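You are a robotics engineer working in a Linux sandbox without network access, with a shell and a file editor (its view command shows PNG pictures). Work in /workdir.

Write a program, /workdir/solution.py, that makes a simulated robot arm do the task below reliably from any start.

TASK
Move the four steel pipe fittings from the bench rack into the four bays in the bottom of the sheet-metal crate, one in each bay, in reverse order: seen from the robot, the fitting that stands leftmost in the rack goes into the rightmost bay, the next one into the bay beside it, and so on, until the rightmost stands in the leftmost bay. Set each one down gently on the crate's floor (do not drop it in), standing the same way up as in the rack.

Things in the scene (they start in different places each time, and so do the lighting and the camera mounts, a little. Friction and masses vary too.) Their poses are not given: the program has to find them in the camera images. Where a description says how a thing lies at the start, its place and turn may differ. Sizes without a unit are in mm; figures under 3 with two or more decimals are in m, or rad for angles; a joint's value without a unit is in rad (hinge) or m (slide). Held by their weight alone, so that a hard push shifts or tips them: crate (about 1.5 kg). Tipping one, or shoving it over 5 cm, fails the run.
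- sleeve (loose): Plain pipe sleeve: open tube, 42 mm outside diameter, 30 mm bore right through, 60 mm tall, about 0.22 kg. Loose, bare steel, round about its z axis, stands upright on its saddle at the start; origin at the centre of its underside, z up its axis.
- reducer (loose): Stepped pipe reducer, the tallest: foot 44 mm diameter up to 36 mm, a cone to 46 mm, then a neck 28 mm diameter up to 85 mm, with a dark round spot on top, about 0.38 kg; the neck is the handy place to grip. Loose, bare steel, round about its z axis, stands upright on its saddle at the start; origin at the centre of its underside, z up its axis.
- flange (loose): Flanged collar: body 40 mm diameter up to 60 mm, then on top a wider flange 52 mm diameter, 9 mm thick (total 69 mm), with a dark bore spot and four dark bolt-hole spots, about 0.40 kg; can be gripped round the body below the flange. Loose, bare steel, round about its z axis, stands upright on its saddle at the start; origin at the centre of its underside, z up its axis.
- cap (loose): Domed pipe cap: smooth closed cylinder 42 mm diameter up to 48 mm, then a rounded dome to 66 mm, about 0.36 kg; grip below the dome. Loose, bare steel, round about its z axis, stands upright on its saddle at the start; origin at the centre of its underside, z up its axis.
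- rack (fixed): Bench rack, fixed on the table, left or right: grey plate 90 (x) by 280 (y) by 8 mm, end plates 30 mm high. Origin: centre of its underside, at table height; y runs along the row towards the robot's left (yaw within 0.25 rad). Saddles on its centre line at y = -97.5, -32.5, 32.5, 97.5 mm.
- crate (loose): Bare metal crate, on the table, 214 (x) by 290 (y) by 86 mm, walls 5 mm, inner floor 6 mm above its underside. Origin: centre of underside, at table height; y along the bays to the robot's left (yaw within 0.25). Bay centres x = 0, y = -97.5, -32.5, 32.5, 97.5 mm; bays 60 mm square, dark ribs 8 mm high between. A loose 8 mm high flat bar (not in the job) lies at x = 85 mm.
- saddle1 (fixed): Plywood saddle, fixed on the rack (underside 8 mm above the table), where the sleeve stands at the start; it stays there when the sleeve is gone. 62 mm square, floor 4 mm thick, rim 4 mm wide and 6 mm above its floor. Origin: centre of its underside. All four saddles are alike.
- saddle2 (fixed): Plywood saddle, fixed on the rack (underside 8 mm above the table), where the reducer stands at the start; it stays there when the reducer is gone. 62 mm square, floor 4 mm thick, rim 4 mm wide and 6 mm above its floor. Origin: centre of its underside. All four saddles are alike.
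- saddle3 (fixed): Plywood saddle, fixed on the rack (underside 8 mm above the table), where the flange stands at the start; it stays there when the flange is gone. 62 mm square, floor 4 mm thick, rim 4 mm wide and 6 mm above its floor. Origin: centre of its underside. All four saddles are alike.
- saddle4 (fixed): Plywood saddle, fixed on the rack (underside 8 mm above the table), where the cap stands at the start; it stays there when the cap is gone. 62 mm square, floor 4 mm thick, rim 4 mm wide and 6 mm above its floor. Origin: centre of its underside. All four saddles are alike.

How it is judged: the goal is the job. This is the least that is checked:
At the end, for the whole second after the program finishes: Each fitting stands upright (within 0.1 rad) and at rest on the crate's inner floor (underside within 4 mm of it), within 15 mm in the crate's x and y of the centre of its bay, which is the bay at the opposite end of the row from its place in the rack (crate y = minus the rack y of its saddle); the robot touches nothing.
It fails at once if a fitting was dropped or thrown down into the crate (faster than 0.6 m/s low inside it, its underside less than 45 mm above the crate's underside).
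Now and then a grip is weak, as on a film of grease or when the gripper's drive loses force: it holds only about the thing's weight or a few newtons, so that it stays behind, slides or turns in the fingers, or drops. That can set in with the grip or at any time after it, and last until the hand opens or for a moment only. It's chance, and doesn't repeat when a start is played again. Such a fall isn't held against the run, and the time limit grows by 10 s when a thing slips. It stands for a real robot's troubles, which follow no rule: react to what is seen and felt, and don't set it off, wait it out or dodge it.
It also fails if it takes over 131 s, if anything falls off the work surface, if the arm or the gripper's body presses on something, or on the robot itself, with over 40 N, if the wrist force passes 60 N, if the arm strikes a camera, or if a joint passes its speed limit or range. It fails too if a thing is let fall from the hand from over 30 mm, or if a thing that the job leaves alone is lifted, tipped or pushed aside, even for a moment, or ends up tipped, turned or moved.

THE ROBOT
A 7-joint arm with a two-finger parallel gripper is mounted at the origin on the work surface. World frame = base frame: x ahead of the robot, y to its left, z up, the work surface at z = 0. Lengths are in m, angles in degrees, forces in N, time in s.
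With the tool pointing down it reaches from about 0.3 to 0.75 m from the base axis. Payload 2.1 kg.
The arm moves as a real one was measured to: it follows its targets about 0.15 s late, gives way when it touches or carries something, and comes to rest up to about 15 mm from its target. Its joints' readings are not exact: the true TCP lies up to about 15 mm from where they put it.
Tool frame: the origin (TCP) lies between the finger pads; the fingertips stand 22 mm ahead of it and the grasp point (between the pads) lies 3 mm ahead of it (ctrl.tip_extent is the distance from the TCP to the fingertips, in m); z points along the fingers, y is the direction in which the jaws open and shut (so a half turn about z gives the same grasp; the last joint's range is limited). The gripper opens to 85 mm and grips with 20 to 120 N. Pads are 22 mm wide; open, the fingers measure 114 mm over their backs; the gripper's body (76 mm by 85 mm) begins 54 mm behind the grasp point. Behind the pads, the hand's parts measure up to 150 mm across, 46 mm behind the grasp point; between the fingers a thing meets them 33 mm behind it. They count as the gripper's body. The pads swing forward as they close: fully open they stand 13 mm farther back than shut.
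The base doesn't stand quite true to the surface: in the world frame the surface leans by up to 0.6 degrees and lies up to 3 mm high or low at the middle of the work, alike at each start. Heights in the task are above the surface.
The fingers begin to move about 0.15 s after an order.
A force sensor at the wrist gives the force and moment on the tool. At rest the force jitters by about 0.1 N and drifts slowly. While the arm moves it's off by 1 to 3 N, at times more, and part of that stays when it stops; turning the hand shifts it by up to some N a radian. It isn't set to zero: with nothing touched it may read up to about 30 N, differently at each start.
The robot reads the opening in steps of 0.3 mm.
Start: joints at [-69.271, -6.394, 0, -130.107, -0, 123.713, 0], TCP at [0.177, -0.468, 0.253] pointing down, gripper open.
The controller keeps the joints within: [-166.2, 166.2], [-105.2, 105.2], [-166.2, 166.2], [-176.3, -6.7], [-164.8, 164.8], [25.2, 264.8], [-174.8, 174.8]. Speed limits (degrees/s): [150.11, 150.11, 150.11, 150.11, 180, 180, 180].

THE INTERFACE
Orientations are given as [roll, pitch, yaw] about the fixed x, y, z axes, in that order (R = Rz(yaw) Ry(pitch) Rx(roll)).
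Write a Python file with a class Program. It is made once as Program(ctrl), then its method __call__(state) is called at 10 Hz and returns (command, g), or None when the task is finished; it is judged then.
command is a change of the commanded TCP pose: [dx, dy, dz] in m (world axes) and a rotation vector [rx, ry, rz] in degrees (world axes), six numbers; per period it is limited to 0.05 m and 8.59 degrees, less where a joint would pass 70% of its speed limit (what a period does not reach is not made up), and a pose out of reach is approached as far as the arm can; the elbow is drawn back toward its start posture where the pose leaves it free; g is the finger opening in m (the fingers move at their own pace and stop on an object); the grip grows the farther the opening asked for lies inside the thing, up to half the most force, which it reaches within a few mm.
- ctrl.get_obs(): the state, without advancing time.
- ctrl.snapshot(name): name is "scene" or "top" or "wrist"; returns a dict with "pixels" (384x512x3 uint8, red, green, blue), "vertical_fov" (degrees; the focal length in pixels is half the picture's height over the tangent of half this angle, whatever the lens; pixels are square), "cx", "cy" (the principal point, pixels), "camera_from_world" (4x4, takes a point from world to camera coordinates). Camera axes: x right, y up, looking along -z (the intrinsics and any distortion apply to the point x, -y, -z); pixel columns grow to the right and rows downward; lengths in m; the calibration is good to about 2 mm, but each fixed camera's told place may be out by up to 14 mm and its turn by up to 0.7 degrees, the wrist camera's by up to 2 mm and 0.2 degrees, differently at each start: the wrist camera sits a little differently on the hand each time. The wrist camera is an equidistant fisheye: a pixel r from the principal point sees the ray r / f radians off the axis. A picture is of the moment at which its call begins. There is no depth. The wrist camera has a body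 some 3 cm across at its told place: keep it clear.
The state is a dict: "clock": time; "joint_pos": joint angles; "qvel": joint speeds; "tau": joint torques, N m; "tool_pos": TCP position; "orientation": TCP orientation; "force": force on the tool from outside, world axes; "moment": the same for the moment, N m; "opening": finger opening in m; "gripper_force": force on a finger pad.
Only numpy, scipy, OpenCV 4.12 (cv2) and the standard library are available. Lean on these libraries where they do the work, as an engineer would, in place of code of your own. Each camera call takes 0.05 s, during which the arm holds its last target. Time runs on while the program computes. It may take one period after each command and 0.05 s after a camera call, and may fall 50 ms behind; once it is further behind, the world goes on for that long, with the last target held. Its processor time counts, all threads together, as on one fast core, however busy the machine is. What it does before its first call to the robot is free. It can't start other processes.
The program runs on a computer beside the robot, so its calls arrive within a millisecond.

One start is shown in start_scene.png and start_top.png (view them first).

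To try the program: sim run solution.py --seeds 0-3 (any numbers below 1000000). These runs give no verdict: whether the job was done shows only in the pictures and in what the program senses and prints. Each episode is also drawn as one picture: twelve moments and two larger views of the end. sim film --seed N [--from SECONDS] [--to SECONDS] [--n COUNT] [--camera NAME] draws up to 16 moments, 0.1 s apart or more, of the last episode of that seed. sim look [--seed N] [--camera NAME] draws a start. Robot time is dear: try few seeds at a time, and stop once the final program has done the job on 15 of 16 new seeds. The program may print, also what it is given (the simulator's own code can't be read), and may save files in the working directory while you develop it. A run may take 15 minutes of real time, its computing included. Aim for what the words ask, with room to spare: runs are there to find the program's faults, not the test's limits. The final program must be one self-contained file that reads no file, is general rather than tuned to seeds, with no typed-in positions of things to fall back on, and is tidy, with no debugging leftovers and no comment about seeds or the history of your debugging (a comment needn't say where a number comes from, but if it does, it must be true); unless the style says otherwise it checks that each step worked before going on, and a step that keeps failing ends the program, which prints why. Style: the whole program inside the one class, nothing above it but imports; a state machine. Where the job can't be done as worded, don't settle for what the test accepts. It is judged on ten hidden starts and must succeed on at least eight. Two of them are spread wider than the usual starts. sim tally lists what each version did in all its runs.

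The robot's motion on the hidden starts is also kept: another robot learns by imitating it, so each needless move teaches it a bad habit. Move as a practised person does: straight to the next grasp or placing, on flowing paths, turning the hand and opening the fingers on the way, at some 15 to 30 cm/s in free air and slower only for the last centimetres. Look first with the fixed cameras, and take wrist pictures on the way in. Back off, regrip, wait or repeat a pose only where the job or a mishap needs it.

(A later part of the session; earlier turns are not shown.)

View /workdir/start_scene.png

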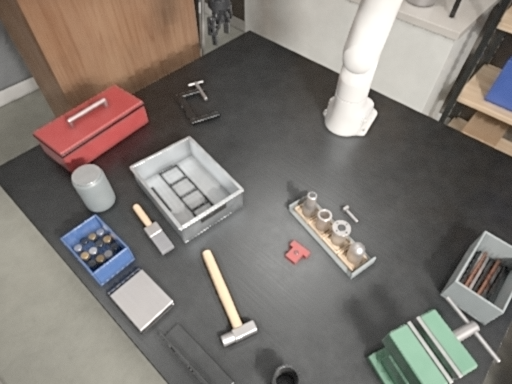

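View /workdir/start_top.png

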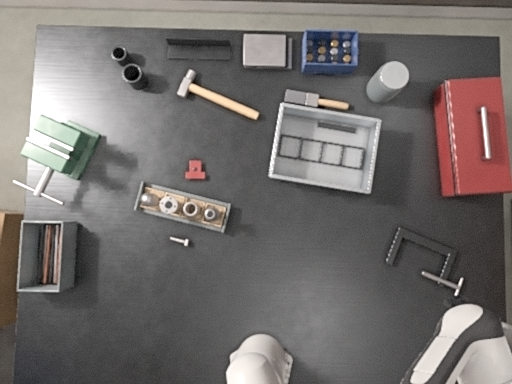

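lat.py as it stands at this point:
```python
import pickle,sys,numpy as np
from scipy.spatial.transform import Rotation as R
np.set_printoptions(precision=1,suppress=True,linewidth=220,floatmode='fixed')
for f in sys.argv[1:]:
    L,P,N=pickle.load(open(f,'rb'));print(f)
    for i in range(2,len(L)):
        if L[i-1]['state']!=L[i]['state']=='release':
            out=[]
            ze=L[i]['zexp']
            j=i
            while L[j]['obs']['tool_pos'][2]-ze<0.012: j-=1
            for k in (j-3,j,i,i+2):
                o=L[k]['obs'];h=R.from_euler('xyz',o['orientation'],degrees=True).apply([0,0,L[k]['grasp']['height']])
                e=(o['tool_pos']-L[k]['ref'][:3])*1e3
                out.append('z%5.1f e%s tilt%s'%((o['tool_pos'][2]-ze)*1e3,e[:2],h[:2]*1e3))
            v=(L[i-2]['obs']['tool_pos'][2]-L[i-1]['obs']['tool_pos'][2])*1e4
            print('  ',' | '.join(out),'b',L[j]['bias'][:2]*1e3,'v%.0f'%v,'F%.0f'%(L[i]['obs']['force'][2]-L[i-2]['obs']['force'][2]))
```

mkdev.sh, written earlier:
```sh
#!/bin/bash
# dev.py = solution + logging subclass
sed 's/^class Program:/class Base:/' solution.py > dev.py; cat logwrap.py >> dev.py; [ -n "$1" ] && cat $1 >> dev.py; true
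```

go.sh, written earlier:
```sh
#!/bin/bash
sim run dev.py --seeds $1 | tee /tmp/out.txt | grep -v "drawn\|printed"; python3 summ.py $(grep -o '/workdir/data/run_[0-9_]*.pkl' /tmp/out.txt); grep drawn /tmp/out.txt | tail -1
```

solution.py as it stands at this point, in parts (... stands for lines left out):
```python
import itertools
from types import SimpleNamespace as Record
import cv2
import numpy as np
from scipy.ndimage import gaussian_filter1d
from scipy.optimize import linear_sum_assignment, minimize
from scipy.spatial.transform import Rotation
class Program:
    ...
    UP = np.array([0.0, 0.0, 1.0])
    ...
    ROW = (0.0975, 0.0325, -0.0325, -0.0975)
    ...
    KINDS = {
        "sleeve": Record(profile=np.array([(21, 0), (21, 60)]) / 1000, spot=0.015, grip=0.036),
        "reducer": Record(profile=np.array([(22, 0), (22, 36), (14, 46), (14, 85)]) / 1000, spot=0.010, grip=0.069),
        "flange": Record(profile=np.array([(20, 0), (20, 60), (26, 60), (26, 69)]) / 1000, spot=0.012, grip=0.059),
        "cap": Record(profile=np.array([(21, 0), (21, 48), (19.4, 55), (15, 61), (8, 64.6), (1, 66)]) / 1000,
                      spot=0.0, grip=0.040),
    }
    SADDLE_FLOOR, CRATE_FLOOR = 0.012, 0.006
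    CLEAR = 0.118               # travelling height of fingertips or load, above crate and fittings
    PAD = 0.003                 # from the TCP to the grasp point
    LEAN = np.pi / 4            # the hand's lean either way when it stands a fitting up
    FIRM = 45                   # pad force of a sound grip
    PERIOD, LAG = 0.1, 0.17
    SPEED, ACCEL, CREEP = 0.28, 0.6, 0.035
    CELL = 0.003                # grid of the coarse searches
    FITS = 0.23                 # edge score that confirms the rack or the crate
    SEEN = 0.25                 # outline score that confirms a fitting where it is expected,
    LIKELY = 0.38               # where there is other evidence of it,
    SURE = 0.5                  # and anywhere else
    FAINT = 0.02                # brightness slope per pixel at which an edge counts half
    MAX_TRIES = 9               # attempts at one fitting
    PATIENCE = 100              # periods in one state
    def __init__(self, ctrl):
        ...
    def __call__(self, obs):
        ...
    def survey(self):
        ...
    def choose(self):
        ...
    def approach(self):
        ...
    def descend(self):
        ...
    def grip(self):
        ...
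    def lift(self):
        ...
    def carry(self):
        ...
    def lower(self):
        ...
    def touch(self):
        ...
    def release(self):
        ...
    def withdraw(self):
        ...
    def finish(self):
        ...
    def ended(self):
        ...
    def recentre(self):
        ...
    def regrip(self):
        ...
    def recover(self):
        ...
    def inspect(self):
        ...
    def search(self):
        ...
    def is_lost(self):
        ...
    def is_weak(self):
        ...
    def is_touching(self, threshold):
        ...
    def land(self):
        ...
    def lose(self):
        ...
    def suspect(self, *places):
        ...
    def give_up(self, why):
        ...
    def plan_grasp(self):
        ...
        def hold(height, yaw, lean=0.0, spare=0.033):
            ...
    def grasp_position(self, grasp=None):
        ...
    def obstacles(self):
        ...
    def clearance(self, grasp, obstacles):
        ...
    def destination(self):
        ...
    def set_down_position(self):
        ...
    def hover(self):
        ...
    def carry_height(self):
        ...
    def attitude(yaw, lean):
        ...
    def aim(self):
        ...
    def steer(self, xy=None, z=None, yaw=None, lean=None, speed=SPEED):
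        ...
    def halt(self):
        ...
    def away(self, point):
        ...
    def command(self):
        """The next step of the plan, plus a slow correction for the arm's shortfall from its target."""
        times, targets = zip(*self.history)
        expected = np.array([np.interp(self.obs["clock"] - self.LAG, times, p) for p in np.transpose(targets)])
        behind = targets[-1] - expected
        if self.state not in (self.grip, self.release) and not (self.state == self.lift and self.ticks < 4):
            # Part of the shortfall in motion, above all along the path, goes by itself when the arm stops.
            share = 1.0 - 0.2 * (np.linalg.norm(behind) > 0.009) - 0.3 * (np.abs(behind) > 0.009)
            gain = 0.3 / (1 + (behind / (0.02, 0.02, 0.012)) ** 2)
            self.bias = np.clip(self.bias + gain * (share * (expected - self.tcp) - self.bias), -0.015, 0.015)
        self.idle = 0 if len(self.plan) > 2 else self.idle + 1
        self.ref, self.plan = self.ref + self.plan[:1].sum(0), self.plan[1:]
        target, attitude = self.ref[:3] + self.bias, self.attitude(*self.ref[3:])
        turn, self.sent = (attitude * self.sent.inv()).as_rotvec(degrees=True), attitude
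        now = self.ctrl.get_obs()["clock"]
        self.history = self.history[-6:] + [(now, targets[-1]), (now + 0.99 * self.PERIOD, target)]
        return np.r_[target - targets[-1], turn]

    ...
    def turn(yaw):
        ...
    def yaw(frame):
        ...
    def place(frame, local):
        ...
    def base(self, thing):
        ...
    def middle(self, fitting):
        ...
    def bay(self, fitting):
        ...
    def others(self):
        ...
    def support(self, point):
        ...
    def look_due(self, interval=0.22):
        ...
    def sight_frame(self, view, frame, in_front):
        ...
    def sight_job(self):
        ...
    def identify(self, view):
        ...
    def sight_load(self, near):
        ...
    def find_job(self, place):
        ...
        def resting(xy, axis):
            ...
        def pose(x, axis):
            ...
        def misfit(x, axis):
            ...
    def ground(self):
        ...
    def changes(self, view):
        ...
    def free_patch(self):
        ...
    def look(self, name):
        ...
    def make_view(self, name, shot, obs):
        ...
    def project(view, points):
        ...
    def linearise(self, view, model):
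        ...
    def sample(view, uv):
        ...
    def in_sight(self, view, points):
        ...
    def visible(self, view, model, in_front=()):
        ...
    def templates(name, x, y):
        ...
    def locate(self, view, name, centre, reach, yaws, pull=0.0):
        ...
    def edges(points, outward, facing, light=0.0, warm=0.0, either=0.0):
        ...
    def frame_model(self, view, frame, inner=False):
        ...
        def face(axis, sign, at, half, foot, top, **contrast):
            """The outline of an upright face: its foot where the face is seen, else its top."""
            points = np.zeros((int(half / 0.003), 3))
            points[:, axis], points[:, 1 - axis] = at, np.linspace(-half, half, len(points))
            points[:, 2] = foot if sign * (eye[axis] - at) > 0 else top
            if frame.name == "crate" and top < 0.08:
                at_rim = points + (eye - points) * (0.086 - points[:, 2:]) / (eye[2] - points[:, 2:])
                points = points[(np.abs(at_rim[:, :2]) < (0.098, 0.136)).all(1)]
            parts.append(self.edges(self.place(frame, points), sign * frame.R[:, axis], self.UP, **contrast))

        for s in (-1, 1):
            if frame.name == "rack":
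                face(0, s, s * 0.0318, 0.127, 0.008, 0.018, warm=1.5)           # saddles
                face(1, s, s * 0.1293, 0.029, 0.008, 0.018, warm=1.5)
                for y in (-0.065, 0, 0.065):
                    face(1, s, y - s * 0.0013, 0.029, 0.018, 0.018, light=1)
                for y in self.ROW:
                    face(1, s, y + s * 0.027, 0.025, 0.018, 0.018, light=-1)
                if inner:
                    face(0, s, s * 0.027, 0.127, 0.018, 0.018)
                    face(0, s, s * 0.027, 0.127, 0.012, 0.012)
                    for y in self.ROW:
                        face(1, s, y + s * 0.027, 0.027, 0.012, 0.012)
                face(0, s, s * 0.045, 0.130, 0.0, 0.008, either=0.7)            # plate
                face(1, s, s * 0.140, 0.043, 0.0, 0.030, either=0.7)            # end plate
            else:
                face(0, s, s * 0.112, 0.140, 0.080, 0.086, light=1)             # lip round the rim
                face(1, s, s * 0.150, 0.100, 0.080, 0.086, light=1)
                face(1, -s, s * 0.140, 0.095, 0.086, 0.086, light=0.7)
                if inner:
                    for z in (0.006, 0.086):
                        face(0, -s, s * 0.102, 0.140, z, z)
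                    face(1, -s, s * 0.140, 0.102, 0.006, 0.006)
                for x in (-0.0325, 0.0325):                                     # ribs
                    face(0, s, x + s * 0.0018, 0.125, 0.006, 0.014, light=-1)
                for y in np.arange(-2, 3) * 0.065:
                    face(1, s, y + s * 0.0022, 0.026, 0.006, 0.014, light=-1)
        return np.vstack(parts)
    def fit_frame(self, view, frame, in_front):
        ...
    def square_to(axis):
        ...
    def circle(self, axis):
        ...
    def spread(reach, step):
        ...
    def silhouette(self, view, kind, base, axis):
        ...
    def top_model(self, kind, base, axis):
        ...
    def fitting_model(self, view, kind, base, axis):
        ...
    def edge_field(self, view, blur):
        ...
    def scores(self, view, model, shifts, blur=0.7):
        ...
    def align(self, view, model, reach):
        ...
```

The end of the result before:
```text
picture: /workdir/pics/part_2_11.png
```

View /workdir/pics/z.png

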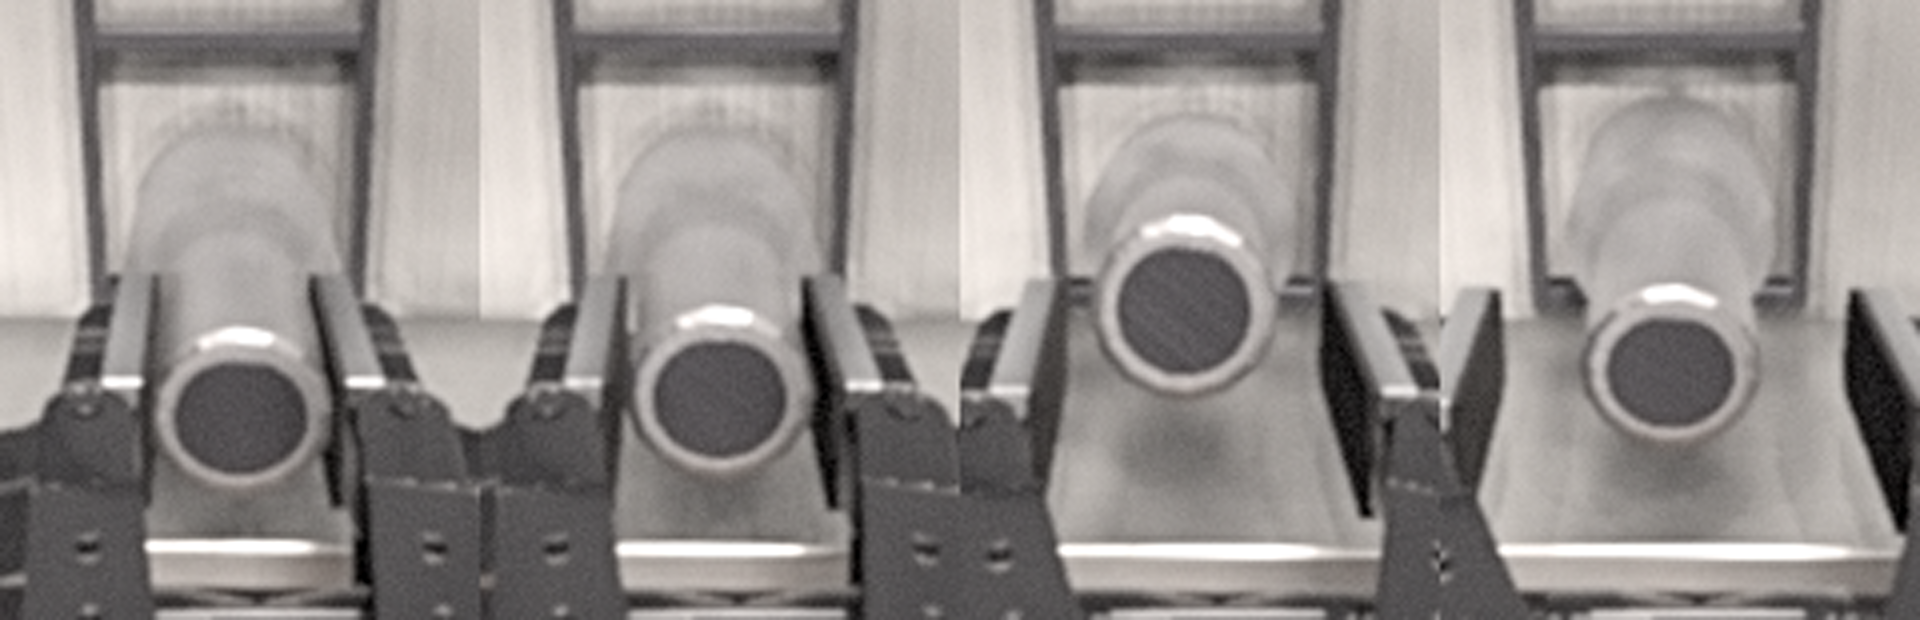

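```bash
cd /workdir && cat > t15.py <<'E'
import pickle,sys,glob,numpy as np
from solution import *
p=Program(None);ims=[]
for f,ts in (('data/run_219772_5943.pkl',(5.52,5.77,8.12)),('data/run_219771_6853.pkl',None),('data/run_219690_3997.pkl',None)):
  L,P,N=pickle.load(open(f,'rb'))
  rs=[r for r in P if 'frame' in r and r['frame']['name']=='crate']
  i=[k for k,r in enumerate(rs) if r['state']=='withdraw'][0]
  for r in rs[i-2:i+1]:
    v=p.make_view('wrist',r['shot'],r['obs']);F=Record(**r['frame'])
    # rectify onto the plane of the rib tops
    X,Y=np.meshgrid(np.arange(-50,50,.25),np.arange(150,-160,-.25));pts=p.place(F,np.dstack([X,Y,X*0+14])/1e3)
    im=cv2.remap(r['shot']['pixels'],np.float32(p.project(v,pts)),None,cv2.INTER_CUBIC)
    for y in np.arange(-2,3)*65:
      for s in(-2.5,2.5):
        for a,b in((0,90),(180,220),(310,400)):cv2.line(im,(a,int((150-y-s)*4)),(b,int((150-y-s)*4)),(255,0,0),1)
    e=(v.eye-F.pos)@F.R*1e3;cv2.circle(im,(int((e[0]+50)*4),int((150-e[1])*4)),5,(0,255,0),-1)
    ims.append(im[:,40:360])
cv2.imwrite('pics/z.png',np.hstack(ims[:6])[...,::-1])
E
python3 t15.py
```

View /workdir/pics/z.png

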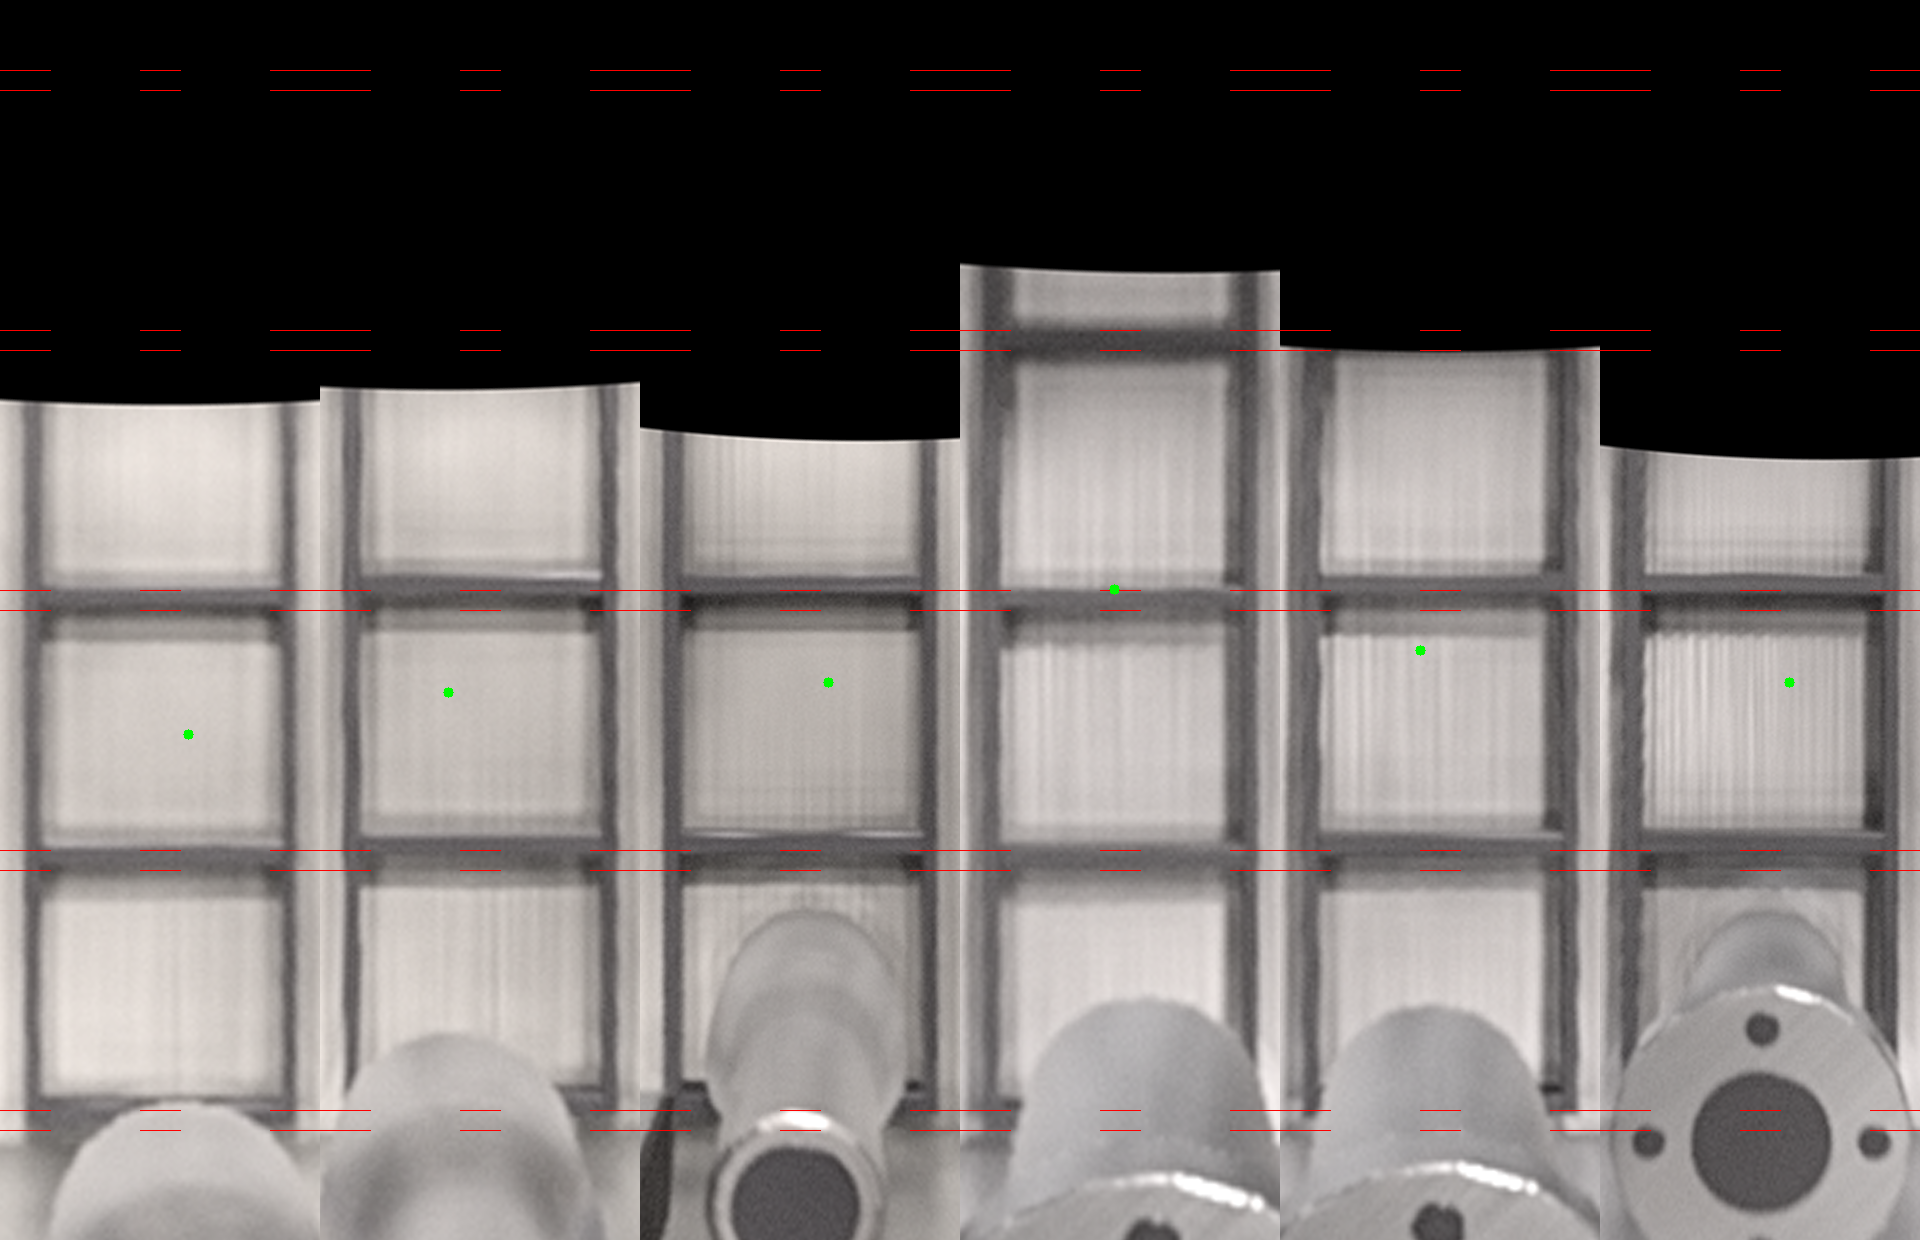

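```bash
cd /workdir && cat > t16.py <<'E'
import pickle,sys,glob,numpy as np
from solution import *
p=Program(None);ims=[];keep=[];seen=set()
for f in sorted(glob.glob('data/run_21*.pkl'))[::-1]:
  if f[-8:] in seen: continue
  try:L,P,N=pickle.load(open(f,'rb'))
  except Exception: continue
  rs=[r for r in P if 'frame' in r and r['frame'].get('name')=='crate' and 'state' in r]
  if not rs: continue
  seen.add(f[-8:]);keep.append((f,rs))
pickle.dump(keep,open('/tmp/crates.pkl','wb'))
for f,rs in keep:
  i=[k for k,r in enumerate(rs) if r['state']=='withdraw']
  if not i: continue
  for r in rs[i[0]-1:i[0]]:
    v=p.make_view('wrist',r['shot'],r['obs']);F=Record(**r['frame'])
    X,Y=np.meshgrid(np.arange(-45,45,1/3),np.arange(20,-90,-1/3));pts=p.place(F,np.dstack([X,Y,X*0+14])/1e3)
    im=cv2.remap(r['shot']['pixels'],np.float32(p.project(v,pts)),None,cv2.INTER_CUBIC)
    for y in np.arange(-2,3)*65:
      for s in(-2,2):
        for a,b in((0,20),(125,145),(250,270)):cv2.line(im,(a,int((20-y-s)*3)),(b,int((20-y-s)*3)),(255,0,0),1)
    for x in(-34.5,-30.5,30.5,34.5):cv2.line(im,(int((x+45)*3),140),(int((x+45)*3),170),(255,0,0),1)
    cv2.putText(im,f[-8:-4]+' %d %d'%tuple(F.pos[:2]*1e3),(50,120),0,.6,(0,0,255),1);ims.append(im)
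print(len(ims))
while len(ims)%6:ims.append(ims[0]*0)
cv2.imwrite('pics/z.png',np.vstack([np.hstack(ims[i:i+6]) for i in range(0,len(ims),6)])[...,::-1])
E
python3 t16.py
```

View /workdir/pics/z.png

```text
12
```

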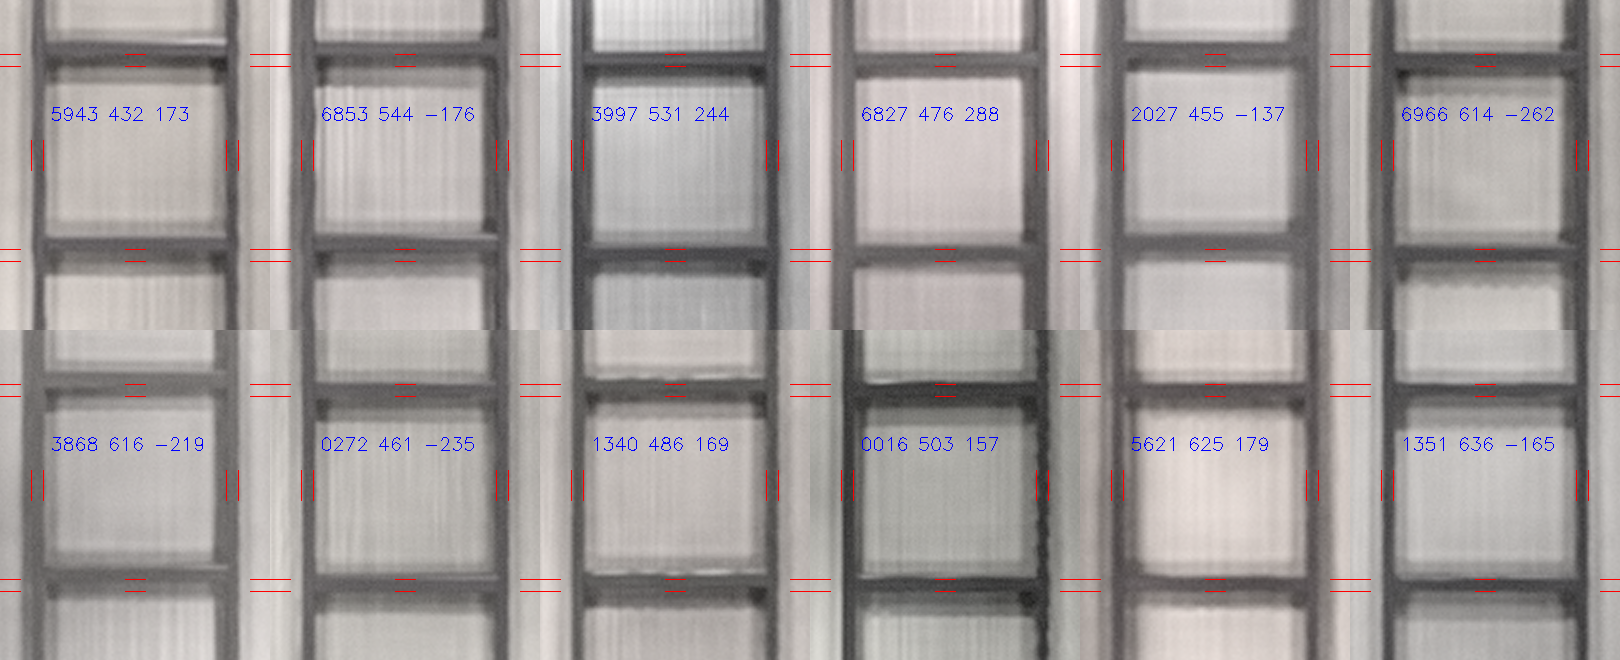

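```bash
cd /workdir && cat > t17.py <<'E'
import pickle,sys,glob,numpy as np,importlib
from solution import *
np.set_printoptions(precision=1,suppress=True,linewidth=220,floatmode='fixed')
p=Program(None);rng=np.random.default_rng(0)
def err(v,F,front):
    """offset of the ribs' left edges from the fit, mm"""
    out=[];eye=(v.eye-F.pos)@F.R
    for y in np.arange(-2,3)*.065:
        z=.006 if eye[1]>y else .014;d=np.arange(9,-6,-.25)/1e3
        X,D=np.meshgrid(np.linspace(-.02,.02,12),d);pts=p.place(F,np.dstack([X,y+.002+D,X*0+z]))
        loc=np.array([0,y,z]);rim=loc+(eye-loc)*(.086-z)/(eye[2]-z)
        if abs(rim[1])>.128 or len(p.visible(v,pts[[0,-1]].reshape(-1,3),front))<24: continue
        b=np.exp(p.sample(v,p.project(v,pts))[...,0]).mean(1);g=b[:-4]-b[4:];out.append(d[2:-2][g.argmax()]*1e3)
    return np.median(out) if out else np.nan
A=[];S=[];O=[];DX=[]
for f,rs in pickle.load(open('/tmp/crates.pkl','rb')):
    placed=[];e=[];last=None
    if len(rs)>45:rs=rs[:7]
    for r in rs:
        v=p.make_view('wrist',r['shot'],r['obs']);F=Record(**r['frame']);k=r['kind']
        if r['state'] not in('carry','lower','withdraw'):continue
        if k not in placed:placed.append(k)
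        front=[(kk,p.place(F,(0,-p.ROW[i],.006)),p.UP) for i,kk in enumerate(placed) if kk!=k or r['state']=='withdraw']
        if r['state']!='withdraw':front.append((k,v.tcp+v.hand@[0,0,p.KINDS[k].grip+.005],-v.hand[:,2]))
        g=Record(name='crate',pos=F.pos+rng.normal(0,.002,3)*(1,1,.3),R=F.R,sighted=True)
        n=p.fit_frame(v,g,front)
        if n is None:continue
        e.append(err(v,n,front));O.append(err(v,F,front));S.append((n.score,F.score));DX.append((n.pos-F.pos)@F.R*1e3)
    print(f[-8:-4],np.array(e));A+=e
A=np.array(A);O=np.array(O);S=np.array(S)
print('new',np.nanmean(A),np.nanstd(A),np.nanpercentile(A,[2,50,90,98]),'old',np.nanmean(O),np.nanstd(O),np.nanpercentile(O,[2,50,90,98]));print(S.min(0)*100,S.mean(0)*100,np.mean(DX,0),np.std(DX,0))
E
python3 - <<'E'
s=open('solution.py').read()
a='''                for y in np.arange(-2, 3) * 0.065:
                    face(1, s, y + s * 0.0022, 0.026, 0.006, 0.014, light=-1)
'''
b='''                for y in np.arange(-2, 3) * 0.065:                              # their shadows hide the right edges
                    side = s if inner else 1
                    face(1, side, y + side * 0.002, 0.026, 0.006, 0.014, light=-1)
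'''
assert a in s
open('solution.py','w').write(s.replace(a,b))
E
python3 t17.py
```

```text
5943 [-0.4 -0.5  0.1  0.1 -0.6 -0.1 -0.1  1.2  2.4  2.5 -1.2  nan  2.1  5.0  1.6  4.6  5.8  0.8  1.6  2.0  nan  nan]
6853 [ 2.5  1.6  0.1 -0.4  0.0  nan  3.0  4.5 -1.9  0.0  nan  3.2  4.1  4.5  4.4  nan  nan  nan  nan  nan]
3997 [ nan -0.2  0.0  0.0 -0.4  0.0  0.2  0.1  0.2  0.0 -1.0  0.1  0.2  2.4 -0.9  2.6  0.5 -0.8 -0.2  nan  nan]
6827 [ 0.0  0.0  0.0  0.0  0.0 -0.2  0.0  0.0  0.0  0.1  0.1 -0.4 -0.9  0.0 -0.1  0.0  0.2  2.9 -3.2  nan  nan]
2027 [ 3.4 -0.1  0.0  0.1 -0.1  nan -1.2 -0.2  0.0  0.0 -0.1  nan -0.5  2.0  2.9  2.9  nan  nan  nan  nan  nan]
6966 [ 4.4  0.2  0.2 -0.1 -0.4 -1.0  1.4  0.0  0.0 -0.6  nan  nan  3.0  4.4  4.5  nan  nan  nan  nan]
3868 [ 4.0 -2.4  0.2  0.2 -0.8  nan  0.8  3.2  2.8 -1.2  nan  1.0  0.8  3.6  4.0  nan  nan  nan  nan]
0272 [1.8 2.0 0.0 0.2 0.1 nan 2.8 0.0 2.6 1.8 nan nan 1.2 4.0 4.4 nan nan nan nan nan]
1340 [ nan -0.4 -0.5 -0.1  0.0 -1.2  nan  0.1  2.8  2.5 -4.9  0.9  2.4 -0.2]
8505 []
0016 [ nan -0.5  0.0  0.1 -0.1 -1.1  0.0  0.1  0.5  0.2  0.0 -1.2  0.0  2.2  0.0  1.4  1.9  4.5  1.2  4.6  3.0  nan  nan]
5621 [-0.4  0.0  0.2  0.0  nan  0.2  0.0  0.1  0.1  0.5  0.1  0.0 -0.4 -0.2  0.0  2.1  nan  nan  nan]
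1351 [ 1.0 -0.1  0.2 -0.5 -1.1  nan  3.5 -0.5 -0.8 -0.9  nan  3.5  1.1  1.5  nan  nan  nan  nan]
5828 [-0.4]
9214 [-0.2 -0.2  0.1  0.1 -0.1  0.4  2.4  2.2  0.8  1.8  4.9  1.2  0.6  2.4  nan  nan]
9780 [-0.2  0.1 -0.1  0.0  0.2  2.4  2.5  2.2  2.5  0.5  4.8 -0.5  4.2  nan  nan]
6554 [ 0.5  0.2 -0.9 -0.4 -1.0  1.5  0.2 -0.5  nan -1.0  3.5  1.1  nan  nan  nan  nan]
2631 [-0.1 -0.2  0.0 -0.2  0.0  0.0  2.4  0.1 -1.6  1.8  2.0  1.4 -5.2  1.0  nan  nan]
8378 [ 1.0  3.2  3.5 -1.6]
new 0.7969409282700421 1.7124046767926229 [-1.7  0.1  3.4  4.6] old 1.6856540084388185 1.8962612823010374 [-0.9  1.0  4.5  5.2]
[37.5 31.4] [55.7 54.6] [ 0.0  0.7 -0.0] [0.2 1.3 0.5]
```

```bash
cd /workdir && cat >> t17.py <<'E'
E
sed -i 's/        e.append(err(v,n,front));/        if len(sys.argv)>1 and err(v,n,front)>3 and f[-8:-4] in sys.argv[1]:\n            im=cv2.resize(r["shot"]["pixels"],None,fx=3,fy=3,interpolation=cv2.INTER_CUBIC)\n            for u in p.project(v,p.visible(v,p.frame_model(v,n),front)[:,:3]): cv2.circle(im,tuple(np.round((u*3+1)*8).astype(int)),9,(255,0,0),-1,cv2.LINE_AA,3)\n            IM.append(im[0:800,450:1090])\n        e.append(err(v,n,front));/; s/^A=\[\];/IM=[];A=[];/' t17.py; echo 'if IM:IM=IM[::2][:6];cv2.imwrite("pics/z.png",np.vstack([np.hstack(IM[:3]),np.hstack(IM[3:6])])[...,::-1])' >> t17.py; python3 t17.py 6853,5943,6966,0272 | tail -1
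```

View /workdir/pics/z.png

```text
[37.5 31.4] [55.7 54.6] [ 0.0  0.7 -0.0] [0.2 1.3 0.5]
```

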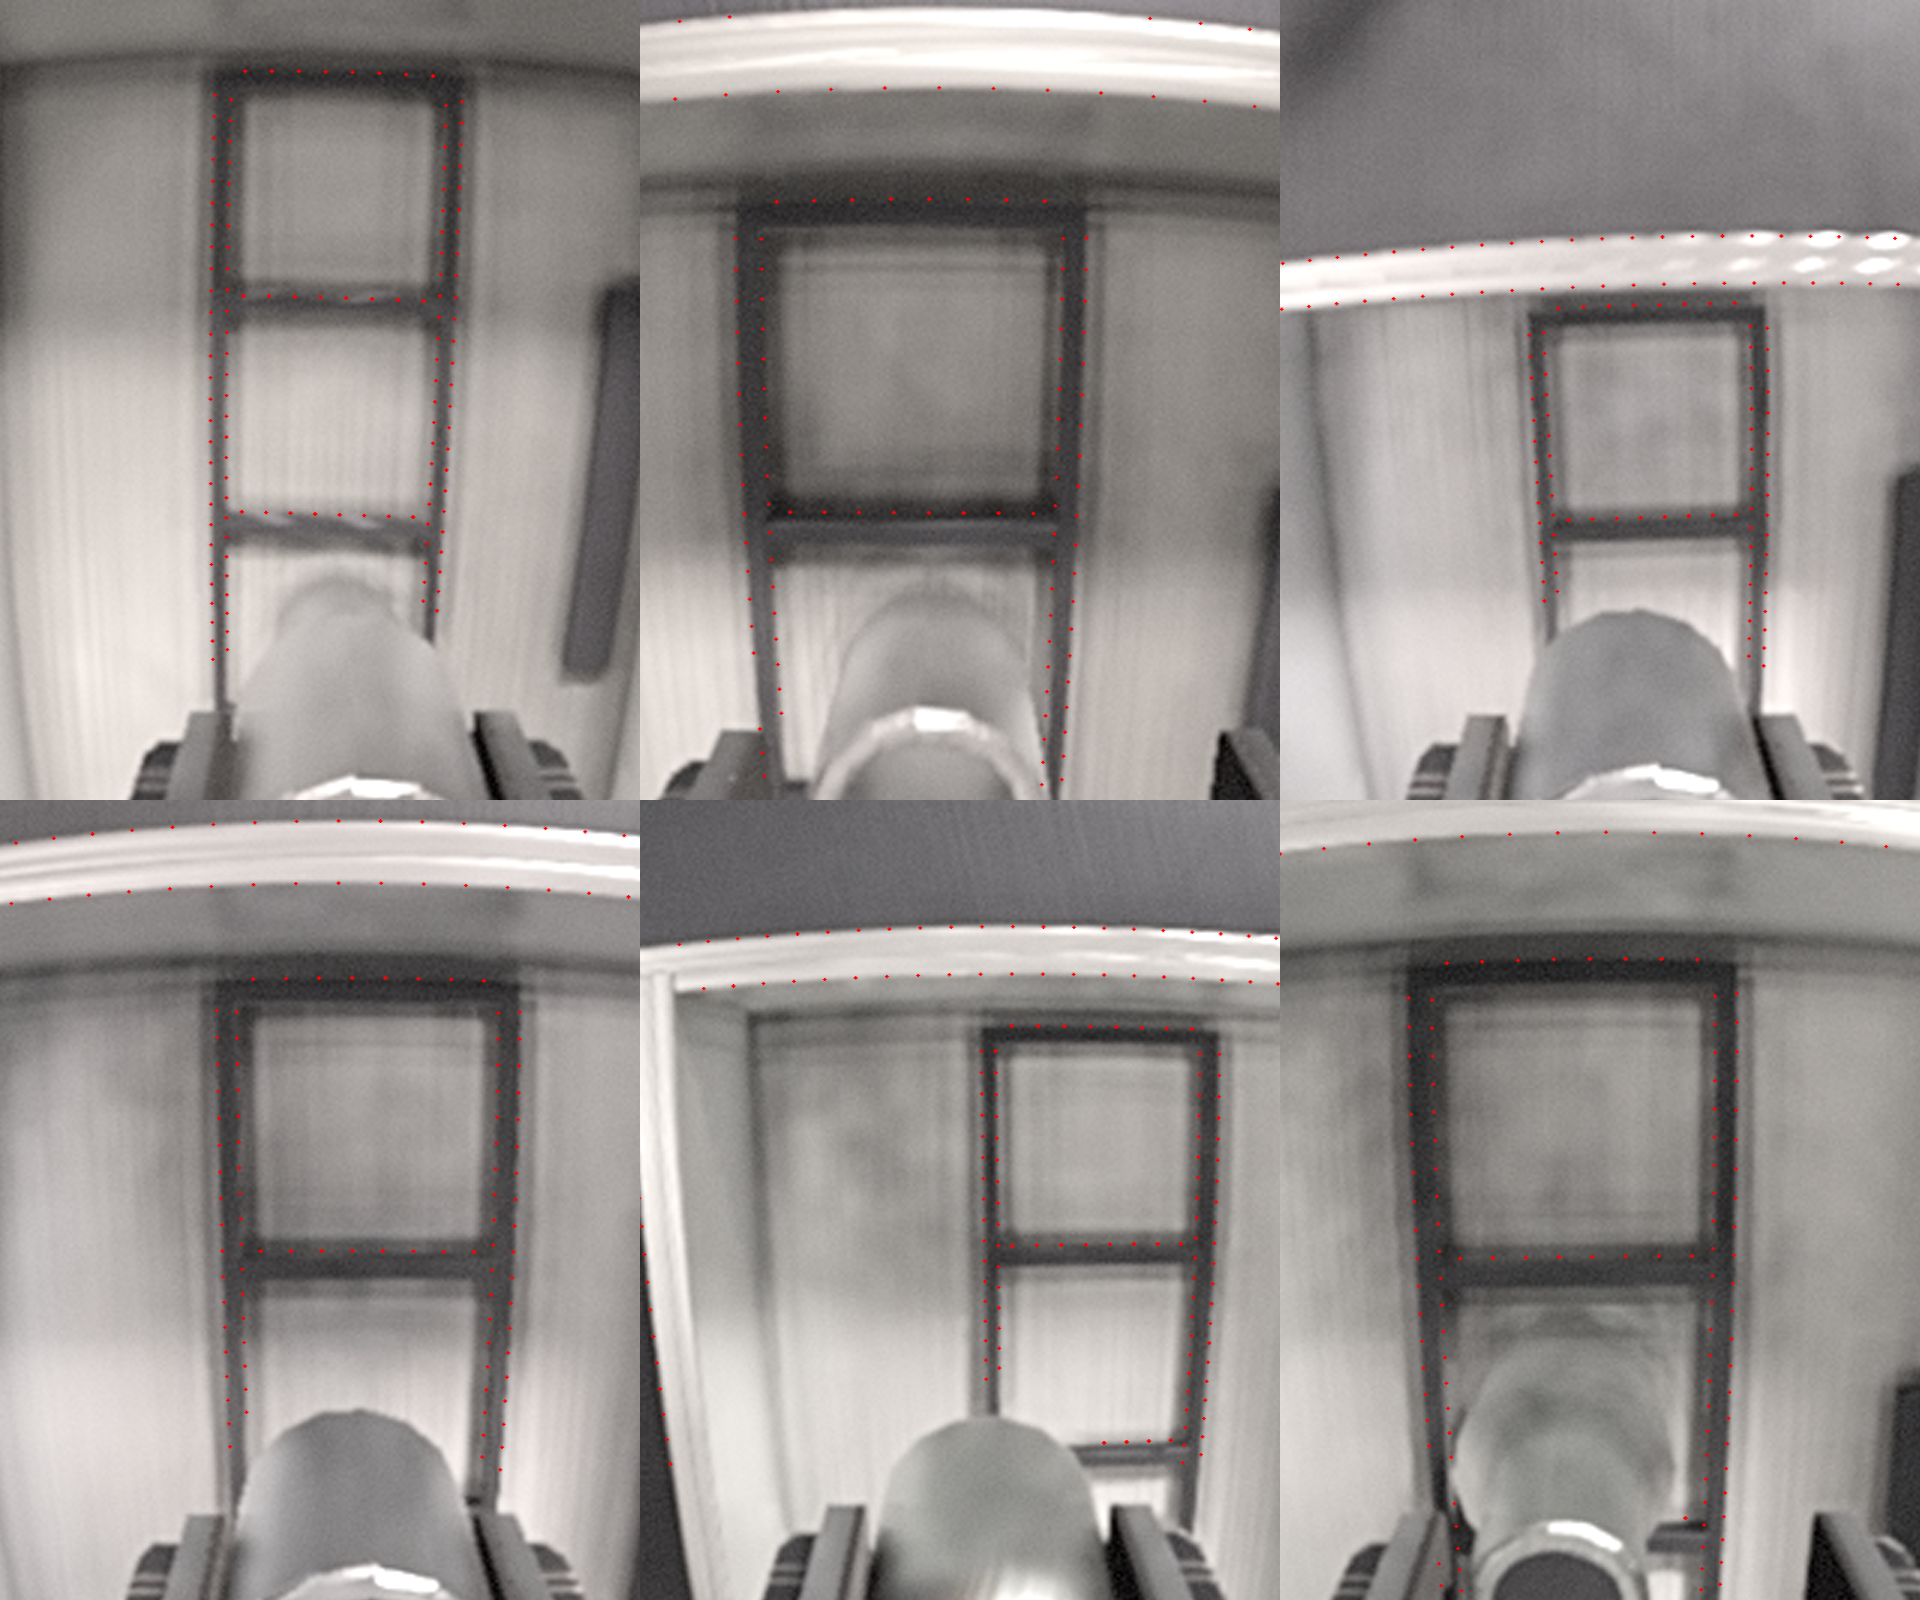

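```bash
cd /workdir && python3 - <<'E'
s=open('solution.py').read()
a='''                for y in np.arange(-2, 3) * 0.065:                              # their shadows hide the right edges
                    side = s if inner else 1
                    face(1, side, y + side * 0.002, 0.026, 0.006, 0.014, light=-1)
'''
b='''                for y in np.arange(-2, 3) * 0.065:                              # cross ribs, shaded on their right
                    face(1, s, y + (0.002 if s > 0 else -0.0055), 0.026, 0.006, 0.014 if s > 0 else 0.006, light=-1)
'''
assert a in s
open('solution.py','w').write(s.replace(a,b))
E
python3 t17.py
```

```text
5943 [-0.6 -0.8  0.0  0.1 -1.2 -0.5 -0.2  1.0  2.2  2.5  1.0  nan  2.1  5.0  1.6  4.8  5.9  1.8  2.0  2.2  nan  nan]
6853 [ 2.6  1.4  0.1 -0.4  0.1  nan  2.5  4.8  2.0  0.2  nan  2.2  3.6  4.5  4.4  nan  nan  nan  nan  nan]
3997 [ nan -0.5  0.0  0.0 -0.6  4.0 -0.2  0.1  0.2  0.5  2.5  0.4  0.5  2.4 -1.0  2.6  0.5 -0.6 -0.5  nan  nan]
6827 [ 0.0 -0.5  0.1  0.2  0.2 -0.5  0.0 -0.8  0.0  0.2  0.2 -2.6 -2.6  0.1 -0.1  0.0 -1.0  1.1 -3.5  nan  nan]
2027 [ 3.4  0.1  0.2  0.8  0.8  nan  3.5 -0.2  0.0  0.6  0.8  nan -1.2  2.1  2.9  2.9  nan  nan  nan  nan  nan]
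6966 [ 3.8  0.2  0.0 -0.5 -0.5 -0.8  1.8  3.8  0.0 -0.6  nan  nan  1.0  3.2  4.2  nan  nan  nan  nan]
3868 [ 3.8  2.1  0.2 -0.2 -0.6  nan  1.5  3.2  2.6  2.2  nan  1.2  2.0  3.9  4.2  nan  nan  nan  nan]
0272 [1.6 1.9 0.0 0.5 0.2 nan 2.0 0.0 2.5 1.8 nan nan 1.8 3.4 4.4 nan nan nan nan nan]
1340 [ nan -0.8 -0.8 -0.2 -0.2  4.4  nan  0.1 -0.2  2.2 -0.6  0.0  2.1 -0.5]
8505 []
0016 [ nan -0.9  0.0 -0.1 -0.4 -1.1 -0.8  0.1  0.5  0.1 -0.6 -1.0 -0.2  1.8 -0.2  0.5  1.4  4.4  0.0  4.4  2.8  nan  nan]
5621 [-0.6  0.0  0.2  0.2  nan  0.5  0.0 -0.1  0.2  0.2  0.2  0.0 -0.5 -0.2  0.2  1.9  nan  nan  nan]
1351 [ 0.1 -0.9  0.0 -0.8 -1.4  nan  2.8 -0.5 -0.9 -0.9  nan  2.8  0.2  1.0  nan  nan  nan  nan]
5828 [-0.2]
9214 [-0.5 -0.5 -0.1  0.0 -0.5 -0.1  2.4  2.2 -0.2  1.8  4.9  1.2  4.9  2.4  nan  nan]
9780 [-0.2 -0.1  0.1  0.0  0.0  2.2  2.5  2.2  2.5  0.2  4.6  5.4  4.0  nan  nan]
6554 [ 0.5  0.0 -0.9 -0.5 -1.5  1.1  0.0 -0.5  nan -1.5  2.8  0.6  nan  nan  nan  nan]
2631 [-0.4 -0.5  0.0 -0.2 -0.2 -0.2  2.2 -0.1 -2.1  1.5  2.0 -1.4  0.0  0.8  nan  nan]
8378 [1.2 3.5 4.0 0.8]
new 0.8786919831223629 1.698433933056222 [-1.5  0.2  3.6  4.8] old 1.6856540084388185 1.8962612823010374 [-0.9  1.0  4.5  5.2]
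[37.7 31.4] [54.7 54.6] [ 0.0  0.7 -0.1] [0.2 1.0 0.6]
```

```bash
cd /workdir && python3 - <<'E'
s=open('solution.py').read()
a='''        if self.state not in (self.grip, self.release) and not (self.state == self.lift and self.ticks < 4):
'''
b='''        if self.state == self.lift and self.ticks < 4:
            self.bias[:2] *= 0.6        # friction changes sides as the arm turns back
        elif self.state not in (self.grip, self.release):
'''
assert a in s
open('solution.py','w').write(s.replace(a,b))
E
cat > lift.py <<'E'
import pickle,sys,numpy as np
np.set_printoptions(precision=1,suppress=True,linewidth=220,floatmode='fixed')
for f in sys.argv[1:]:
    L,P,N=pickle.load(open(f,'rb'));print(f)
    for i in range(2,len(L)):
        if L[i-1]['state']!=L[i]['state']=='lift':
            p0=L[i]['obs']['tool_pos'];print('  ',*[(L[k]['obs']['tool_pos']-p0)*1e3 for k in range(i+2,i+6)],'F',max(np.linalg.norm((L[k]['obs']['force']-L[i-3]['obs']['force'])[:2]) for k in range(i,i+6)).round(1))
E
./mkdev.sh && ./go.sh 11,19 && python3 lat.py $(grep -o '/workdir/data/run_[0-9_]*.pkl' /tmp/out.txt); python3 lift.py data/run_219772_5943.pkl $(grep -o '/workdir/data/run_[0-9_]*.pkl' /tmp/out.txt)
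```

```text
seed 11: ran (34.13 s, 0.08 s of it while the program computed)
  peaks (forces smoothed over 0.04 s; joint_speed as a share of its limit): {'wrist_N': 8.85, 'joint_speed': 0.3}
    All four fittings stand in their bays.
    log /workdir/data/run_220566_5943.pkl
seed 19: ran (43.98 s, 0.12 s of it while the program computed)
  peaks (forces smoothed over 0.04 s; joint_speed as a share of its limit): {'wrist_N': 8.45, 'joint_speed': 0.36}
    All four fittings stand in their bays.
    log /workdir/data/run_220667_7936.pkl
2 run
/workdir/data/run_220566_5943.pkl 32.8 s
   grip [ 1.6 -2.7 -0.9] [ 2.4 -0.6  0.3] [ 2.3 -0.5 -0.3] [ 2.0 -0.2 -0.9]  set [ 0.7 -0.2  4.5] [0.8 0.4 3.0] [1.5 0.1 1.6] [ 1.1 -0.6  1.2]
   DONE reducer [ 4.8 -4.3 -0.1] DONE flange [ 4.8 -2.6 -0. ] DONE sleeve [ 5.4 -0.1 -0. ] DONE cap [5.5 1.3 0. ]
   min align [(0.3, 'cap', 'crate'), (0.39, 'cap', 'rack'), (0.41, 'cap', 'rack')] min fit [0.33, 0.35, 0.4] max cpu 147
/workdir/data/run_220667_7936.pkl 42.7 s
   appro@0.0 desce@3.9 grip@5.0 lift@5.5 lower@5.7 touch@5.8 relea@6.7 regri@7.0 desce@7.2 grip@8.2 lift@8.7 lower@9.0 relea@9.3 regri@9.6 desce@9.8 grip@10.7 lift@11.2 carry@11.7 lower@14.6 touch@15.5 relea@16.1 withd@16.4 appro@16.9 desce@19.4 grip@20.6 lift@21.0 carry@21.5 lower@23.9 touch@24.8 relea@25.5 withd@25.8 appro@26.4 desce@28.4 grip@29.4 lift@29.8 carry@30.3 lower@32.2 touch@33.1 relea@33.8 withd@34.1 appro@34.5 desce@36.1 grip@37.3 lift@37.7 carry@38.2 lower@39.8 touch@40.7 relea@41.4 withd@41.7 finis@42.2 ended@42.7
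   grip [ 2.8  2.2 -2.1] [ 0.5  0.3 -0.4] [-0.2 -0.4  0.6] [ 2.4 -0.2  0.7] [ 2.5 -0.3  0.4] [1.9 0.2 1.8]  set [ -2.5  -3.0 -10.3] [ 4.8  2.1 20.8] [0.5 2.1 3.0] [0.8 1.1 2.2] [-0.3  1.0  1.4] [0.1 0.0 0.9]
   DONE flange [ 1.  -1.4 -0. ] DONE sleeve [0.4 2.3 0. ] DONE reducer [-0.7 -1.3 -0. ] DONE cap [1.5 5.  0. ]
   min align [(0.38, 'cap', 'crate'), (0.38, 'cap', 'rack'), (0.39, 'cap', 'rack')] min fit [0.31, 0.33, 0.35] max cpu 128
   WEAK [(5.7, 'lift', 10, 52), (5.8, 'lower', 7, 52), (5.9, 'touch', 7, 52), (6.0, 'touch', 7, 52), (6.1, 'touch', 7, 52), (6.2, 'touch', 7, 52), (6.3, 'touch', 7, 52), (6.4, 'touch', 8, 52), (6.5, 'touch', 8, 52), (6.6, 'touch', 7, 52), (9.0, 'lift', 38, 51), (9.1, 'lower', 36, 51), (9.2, 'lower', 28, 51)]
seed 19 drawn, picture: /workdir/pics/film_46_19.png
/workdir/data/run_220566_5943.pkl
   z 67.0 e[-9.4 -3.4] tilt[-1.9 -0.5] | z 20.5 e[-4.6 -0.8] tilt[-1.9  0.1] | z  4.5 e[ 0.7 -0.2] tilt[-1.4  0.0] | z  3.7 e[ 1.9 -0.0] tilt[-1.0 -0.1] b [5.4 0.8] v7 F8
   z 65.5 e[-7.6 -3.3] tilt[-1.8 -0.4] | z 19.1 e[-4.1 -1.4] tilt[-1.9 -0.1] | z  3.0 e[0.8 0.4] tilt[-1.3 -0.1] | z  2.1 e[1.8 0.4] tilt[-1.1 -0.1] b [5.8 1.3] v15 F9
   z 63.8 e[-6.4 -5.0] tilt[-1.0 -0.2] | z 18.9 e[-3.7 -3.3] tilt[-1.0 -0.1] | z  1.6 e[1.5 0.1] tilt[-0.8 -0.1] | z  0.6 e[2.1 0.3] tilt[-0.6 -0.2] b [6.7 1.9] v18 F9
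   z 55.1 e[-3.1 -3.8] tilt[-1.2 -0.2] | z 16.5 e[-1.9 -3.2] tilt[-1.3 -0.2] | z  1.2 e[ 1.1 -0.6] tilt[-1.1 -0.3] | z  0.7 e[ 2.3 -0.1] tilt[-0.8 -0.4] b [7.8 2.9] v11 F9
/workdir/data/run_220667_7936.pkl
   z 64.2 e[-13.0 -13.3] tilt[0.3 1.4] | z 14.8 e[-3.8 -5.5] tilt[-1.1 -0.4] | z-10.3 e[-2.5 -3.0] tilt[-0.5 -1.5] | z-17.7 e[-3.0 -2.8] tilt[-0.6 -1.5] b [4.4 1.5] v27 F-0
   z  1.3 e[ 0.7 -0.2] tilt[ 0.1 -0.7] | z 20.8 e[5.0 2.2] tilt[ 1.0 -0.2] | z 20.8 e[5.0 2.2] tilt[ 1.0 -0.2] | z 19.3 e[4.1 1.4] tilt[ 0.9 -0.3] b [-3.2 -1.2] v-96 F6
   z 59.5 e[-5.8  3.1] tilt[-1.8 -1.1] | z 14.0 e[-2.9  2.9] tilt[-1.8 -1.0] | z  3.0 e[0.5 2.1] tilt[-1.2 -0.4] | z  2.4 e[0.8 1.6] tilt[-1.1 -0.3] b [7.0 0.3] v9 F5
   z 54.7 e[-6.0  1.4] tilt[-1.0 -0.8] | z 15.7 e[-3.9  2.6] tilt[-1.0 -0.7] | z  2.2 e[0.8 1.1] tilt[-0.7 -0.5] | z  1.3 e[0.8 1.0] tilt[-0.7 -0.3] b [7.2 0.9] v15 F8
   z 59.5 e[-7.1  0.3] tilt[-2.0 -1.6] | z 13.7 e[-3.4  1.5] tilt[-2.1 -1.6] | z  1.4 e[-0.3  1.0] tilt[-1.5 -1.1] | z  0.6 e[0.1 0.8] tilt[-1.3 -0.9] b [5.9 1.5] v26 F5
   z 59.3 e[-7.1  0.4] tilt[-1.1 -1.0] | z 14.4 e[-5.3  0.0] tilt[-1.1 -1.0] | z  0.9 e[0.1 0.0] tilt[-0.8 -0.9] | z  0.1 e[0.3 0.1] tilt[-0.8 -0.8] b [6.6 1.8] v29 F9
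data/run_219772_5943.pkl
   [ 0.9 -0.5  0.2] [ 1.8 -0.6  1.0] [ 2.4 -0.6  5.2] [ 6.5 -1.2 19.0] F 2.9
   [ 0.1 -0.0  0.0] [ 0.8 -0.1  0.5] [ 3.7 -0.6  4.9] [ 6.2 -1.2 17.2] F 3.2
   [0.7 0.2 0.0] [ 1.9 -0.2  1.0] [ 4.3 -1.0  6.3] [ 8.5 -2.7 20.2] F 1.9
   [1.0 0.2 0.2] [ 1.7 -0.2  0.8] [ 1.7 -1.2  4.4] [ 5.5 -3.7 18.0] F 4.6
/workdir/data/run_220566_5943.pkl
   [ 0.5 -0.3  0.2] [0.8 0.3 0.9] [2.5 0.9 6.3] [ 5.4  0.7 20.1] F 1.8
   [-0.0 -0.1  0.0] [ 0.0 -0.5  0.4] [ 1.3 -1.8  4.3] [ 3.7 -2.9 17.0] F 1.6
   [ 0.5  0.1 -0.0] [ 0.5 -0.6  0.7] [ 2.7 -2.3  6.4] [ 6.1 -3.8 20.8] F 1.6
   [0.7 0.1 0.2] [ 0.6 -0.6  0.8] [ 0.9 -2.5  5.7] [ 4.0 -5.2 19.4] F 3.8
/workdir/data/run_220667_7936.pkl
   [-0.1 -0.2 -0.3] [0.5 0.2 2.0] [1.2 1.7 6.7] [1.1 2.5 8.4] F 1.5
   [-0.3 -0.2 -0.1] [ 0.4 -0.3  1.2] [2.7 0.8 8.5] [ 3.9  1.5 18.1] F 0.8
   [ 0.1  0.2 -0.1] [0.7 0.2 0.5] [3.4 1.2 5.8] [ 6.1  2.5 20.3] F 0.9
   [ 0.5  0.2 -0.1] [0.5 0.6 0.4] [2.0 2.1 5.6] [ 5.2  4.3 20.0] F 2.3
   [0.1 0.3 0.1] [0.2 0.6 0.6] [1.6 1.9 5.4] [ 4.4  3.4 19.3] F 1.4
   [ 0.3 -0.0  0.2] [0.5 0.2 0.7] [1.9 1.4 5.3] [ 4.1  2.8 18.6] F 6.5
```

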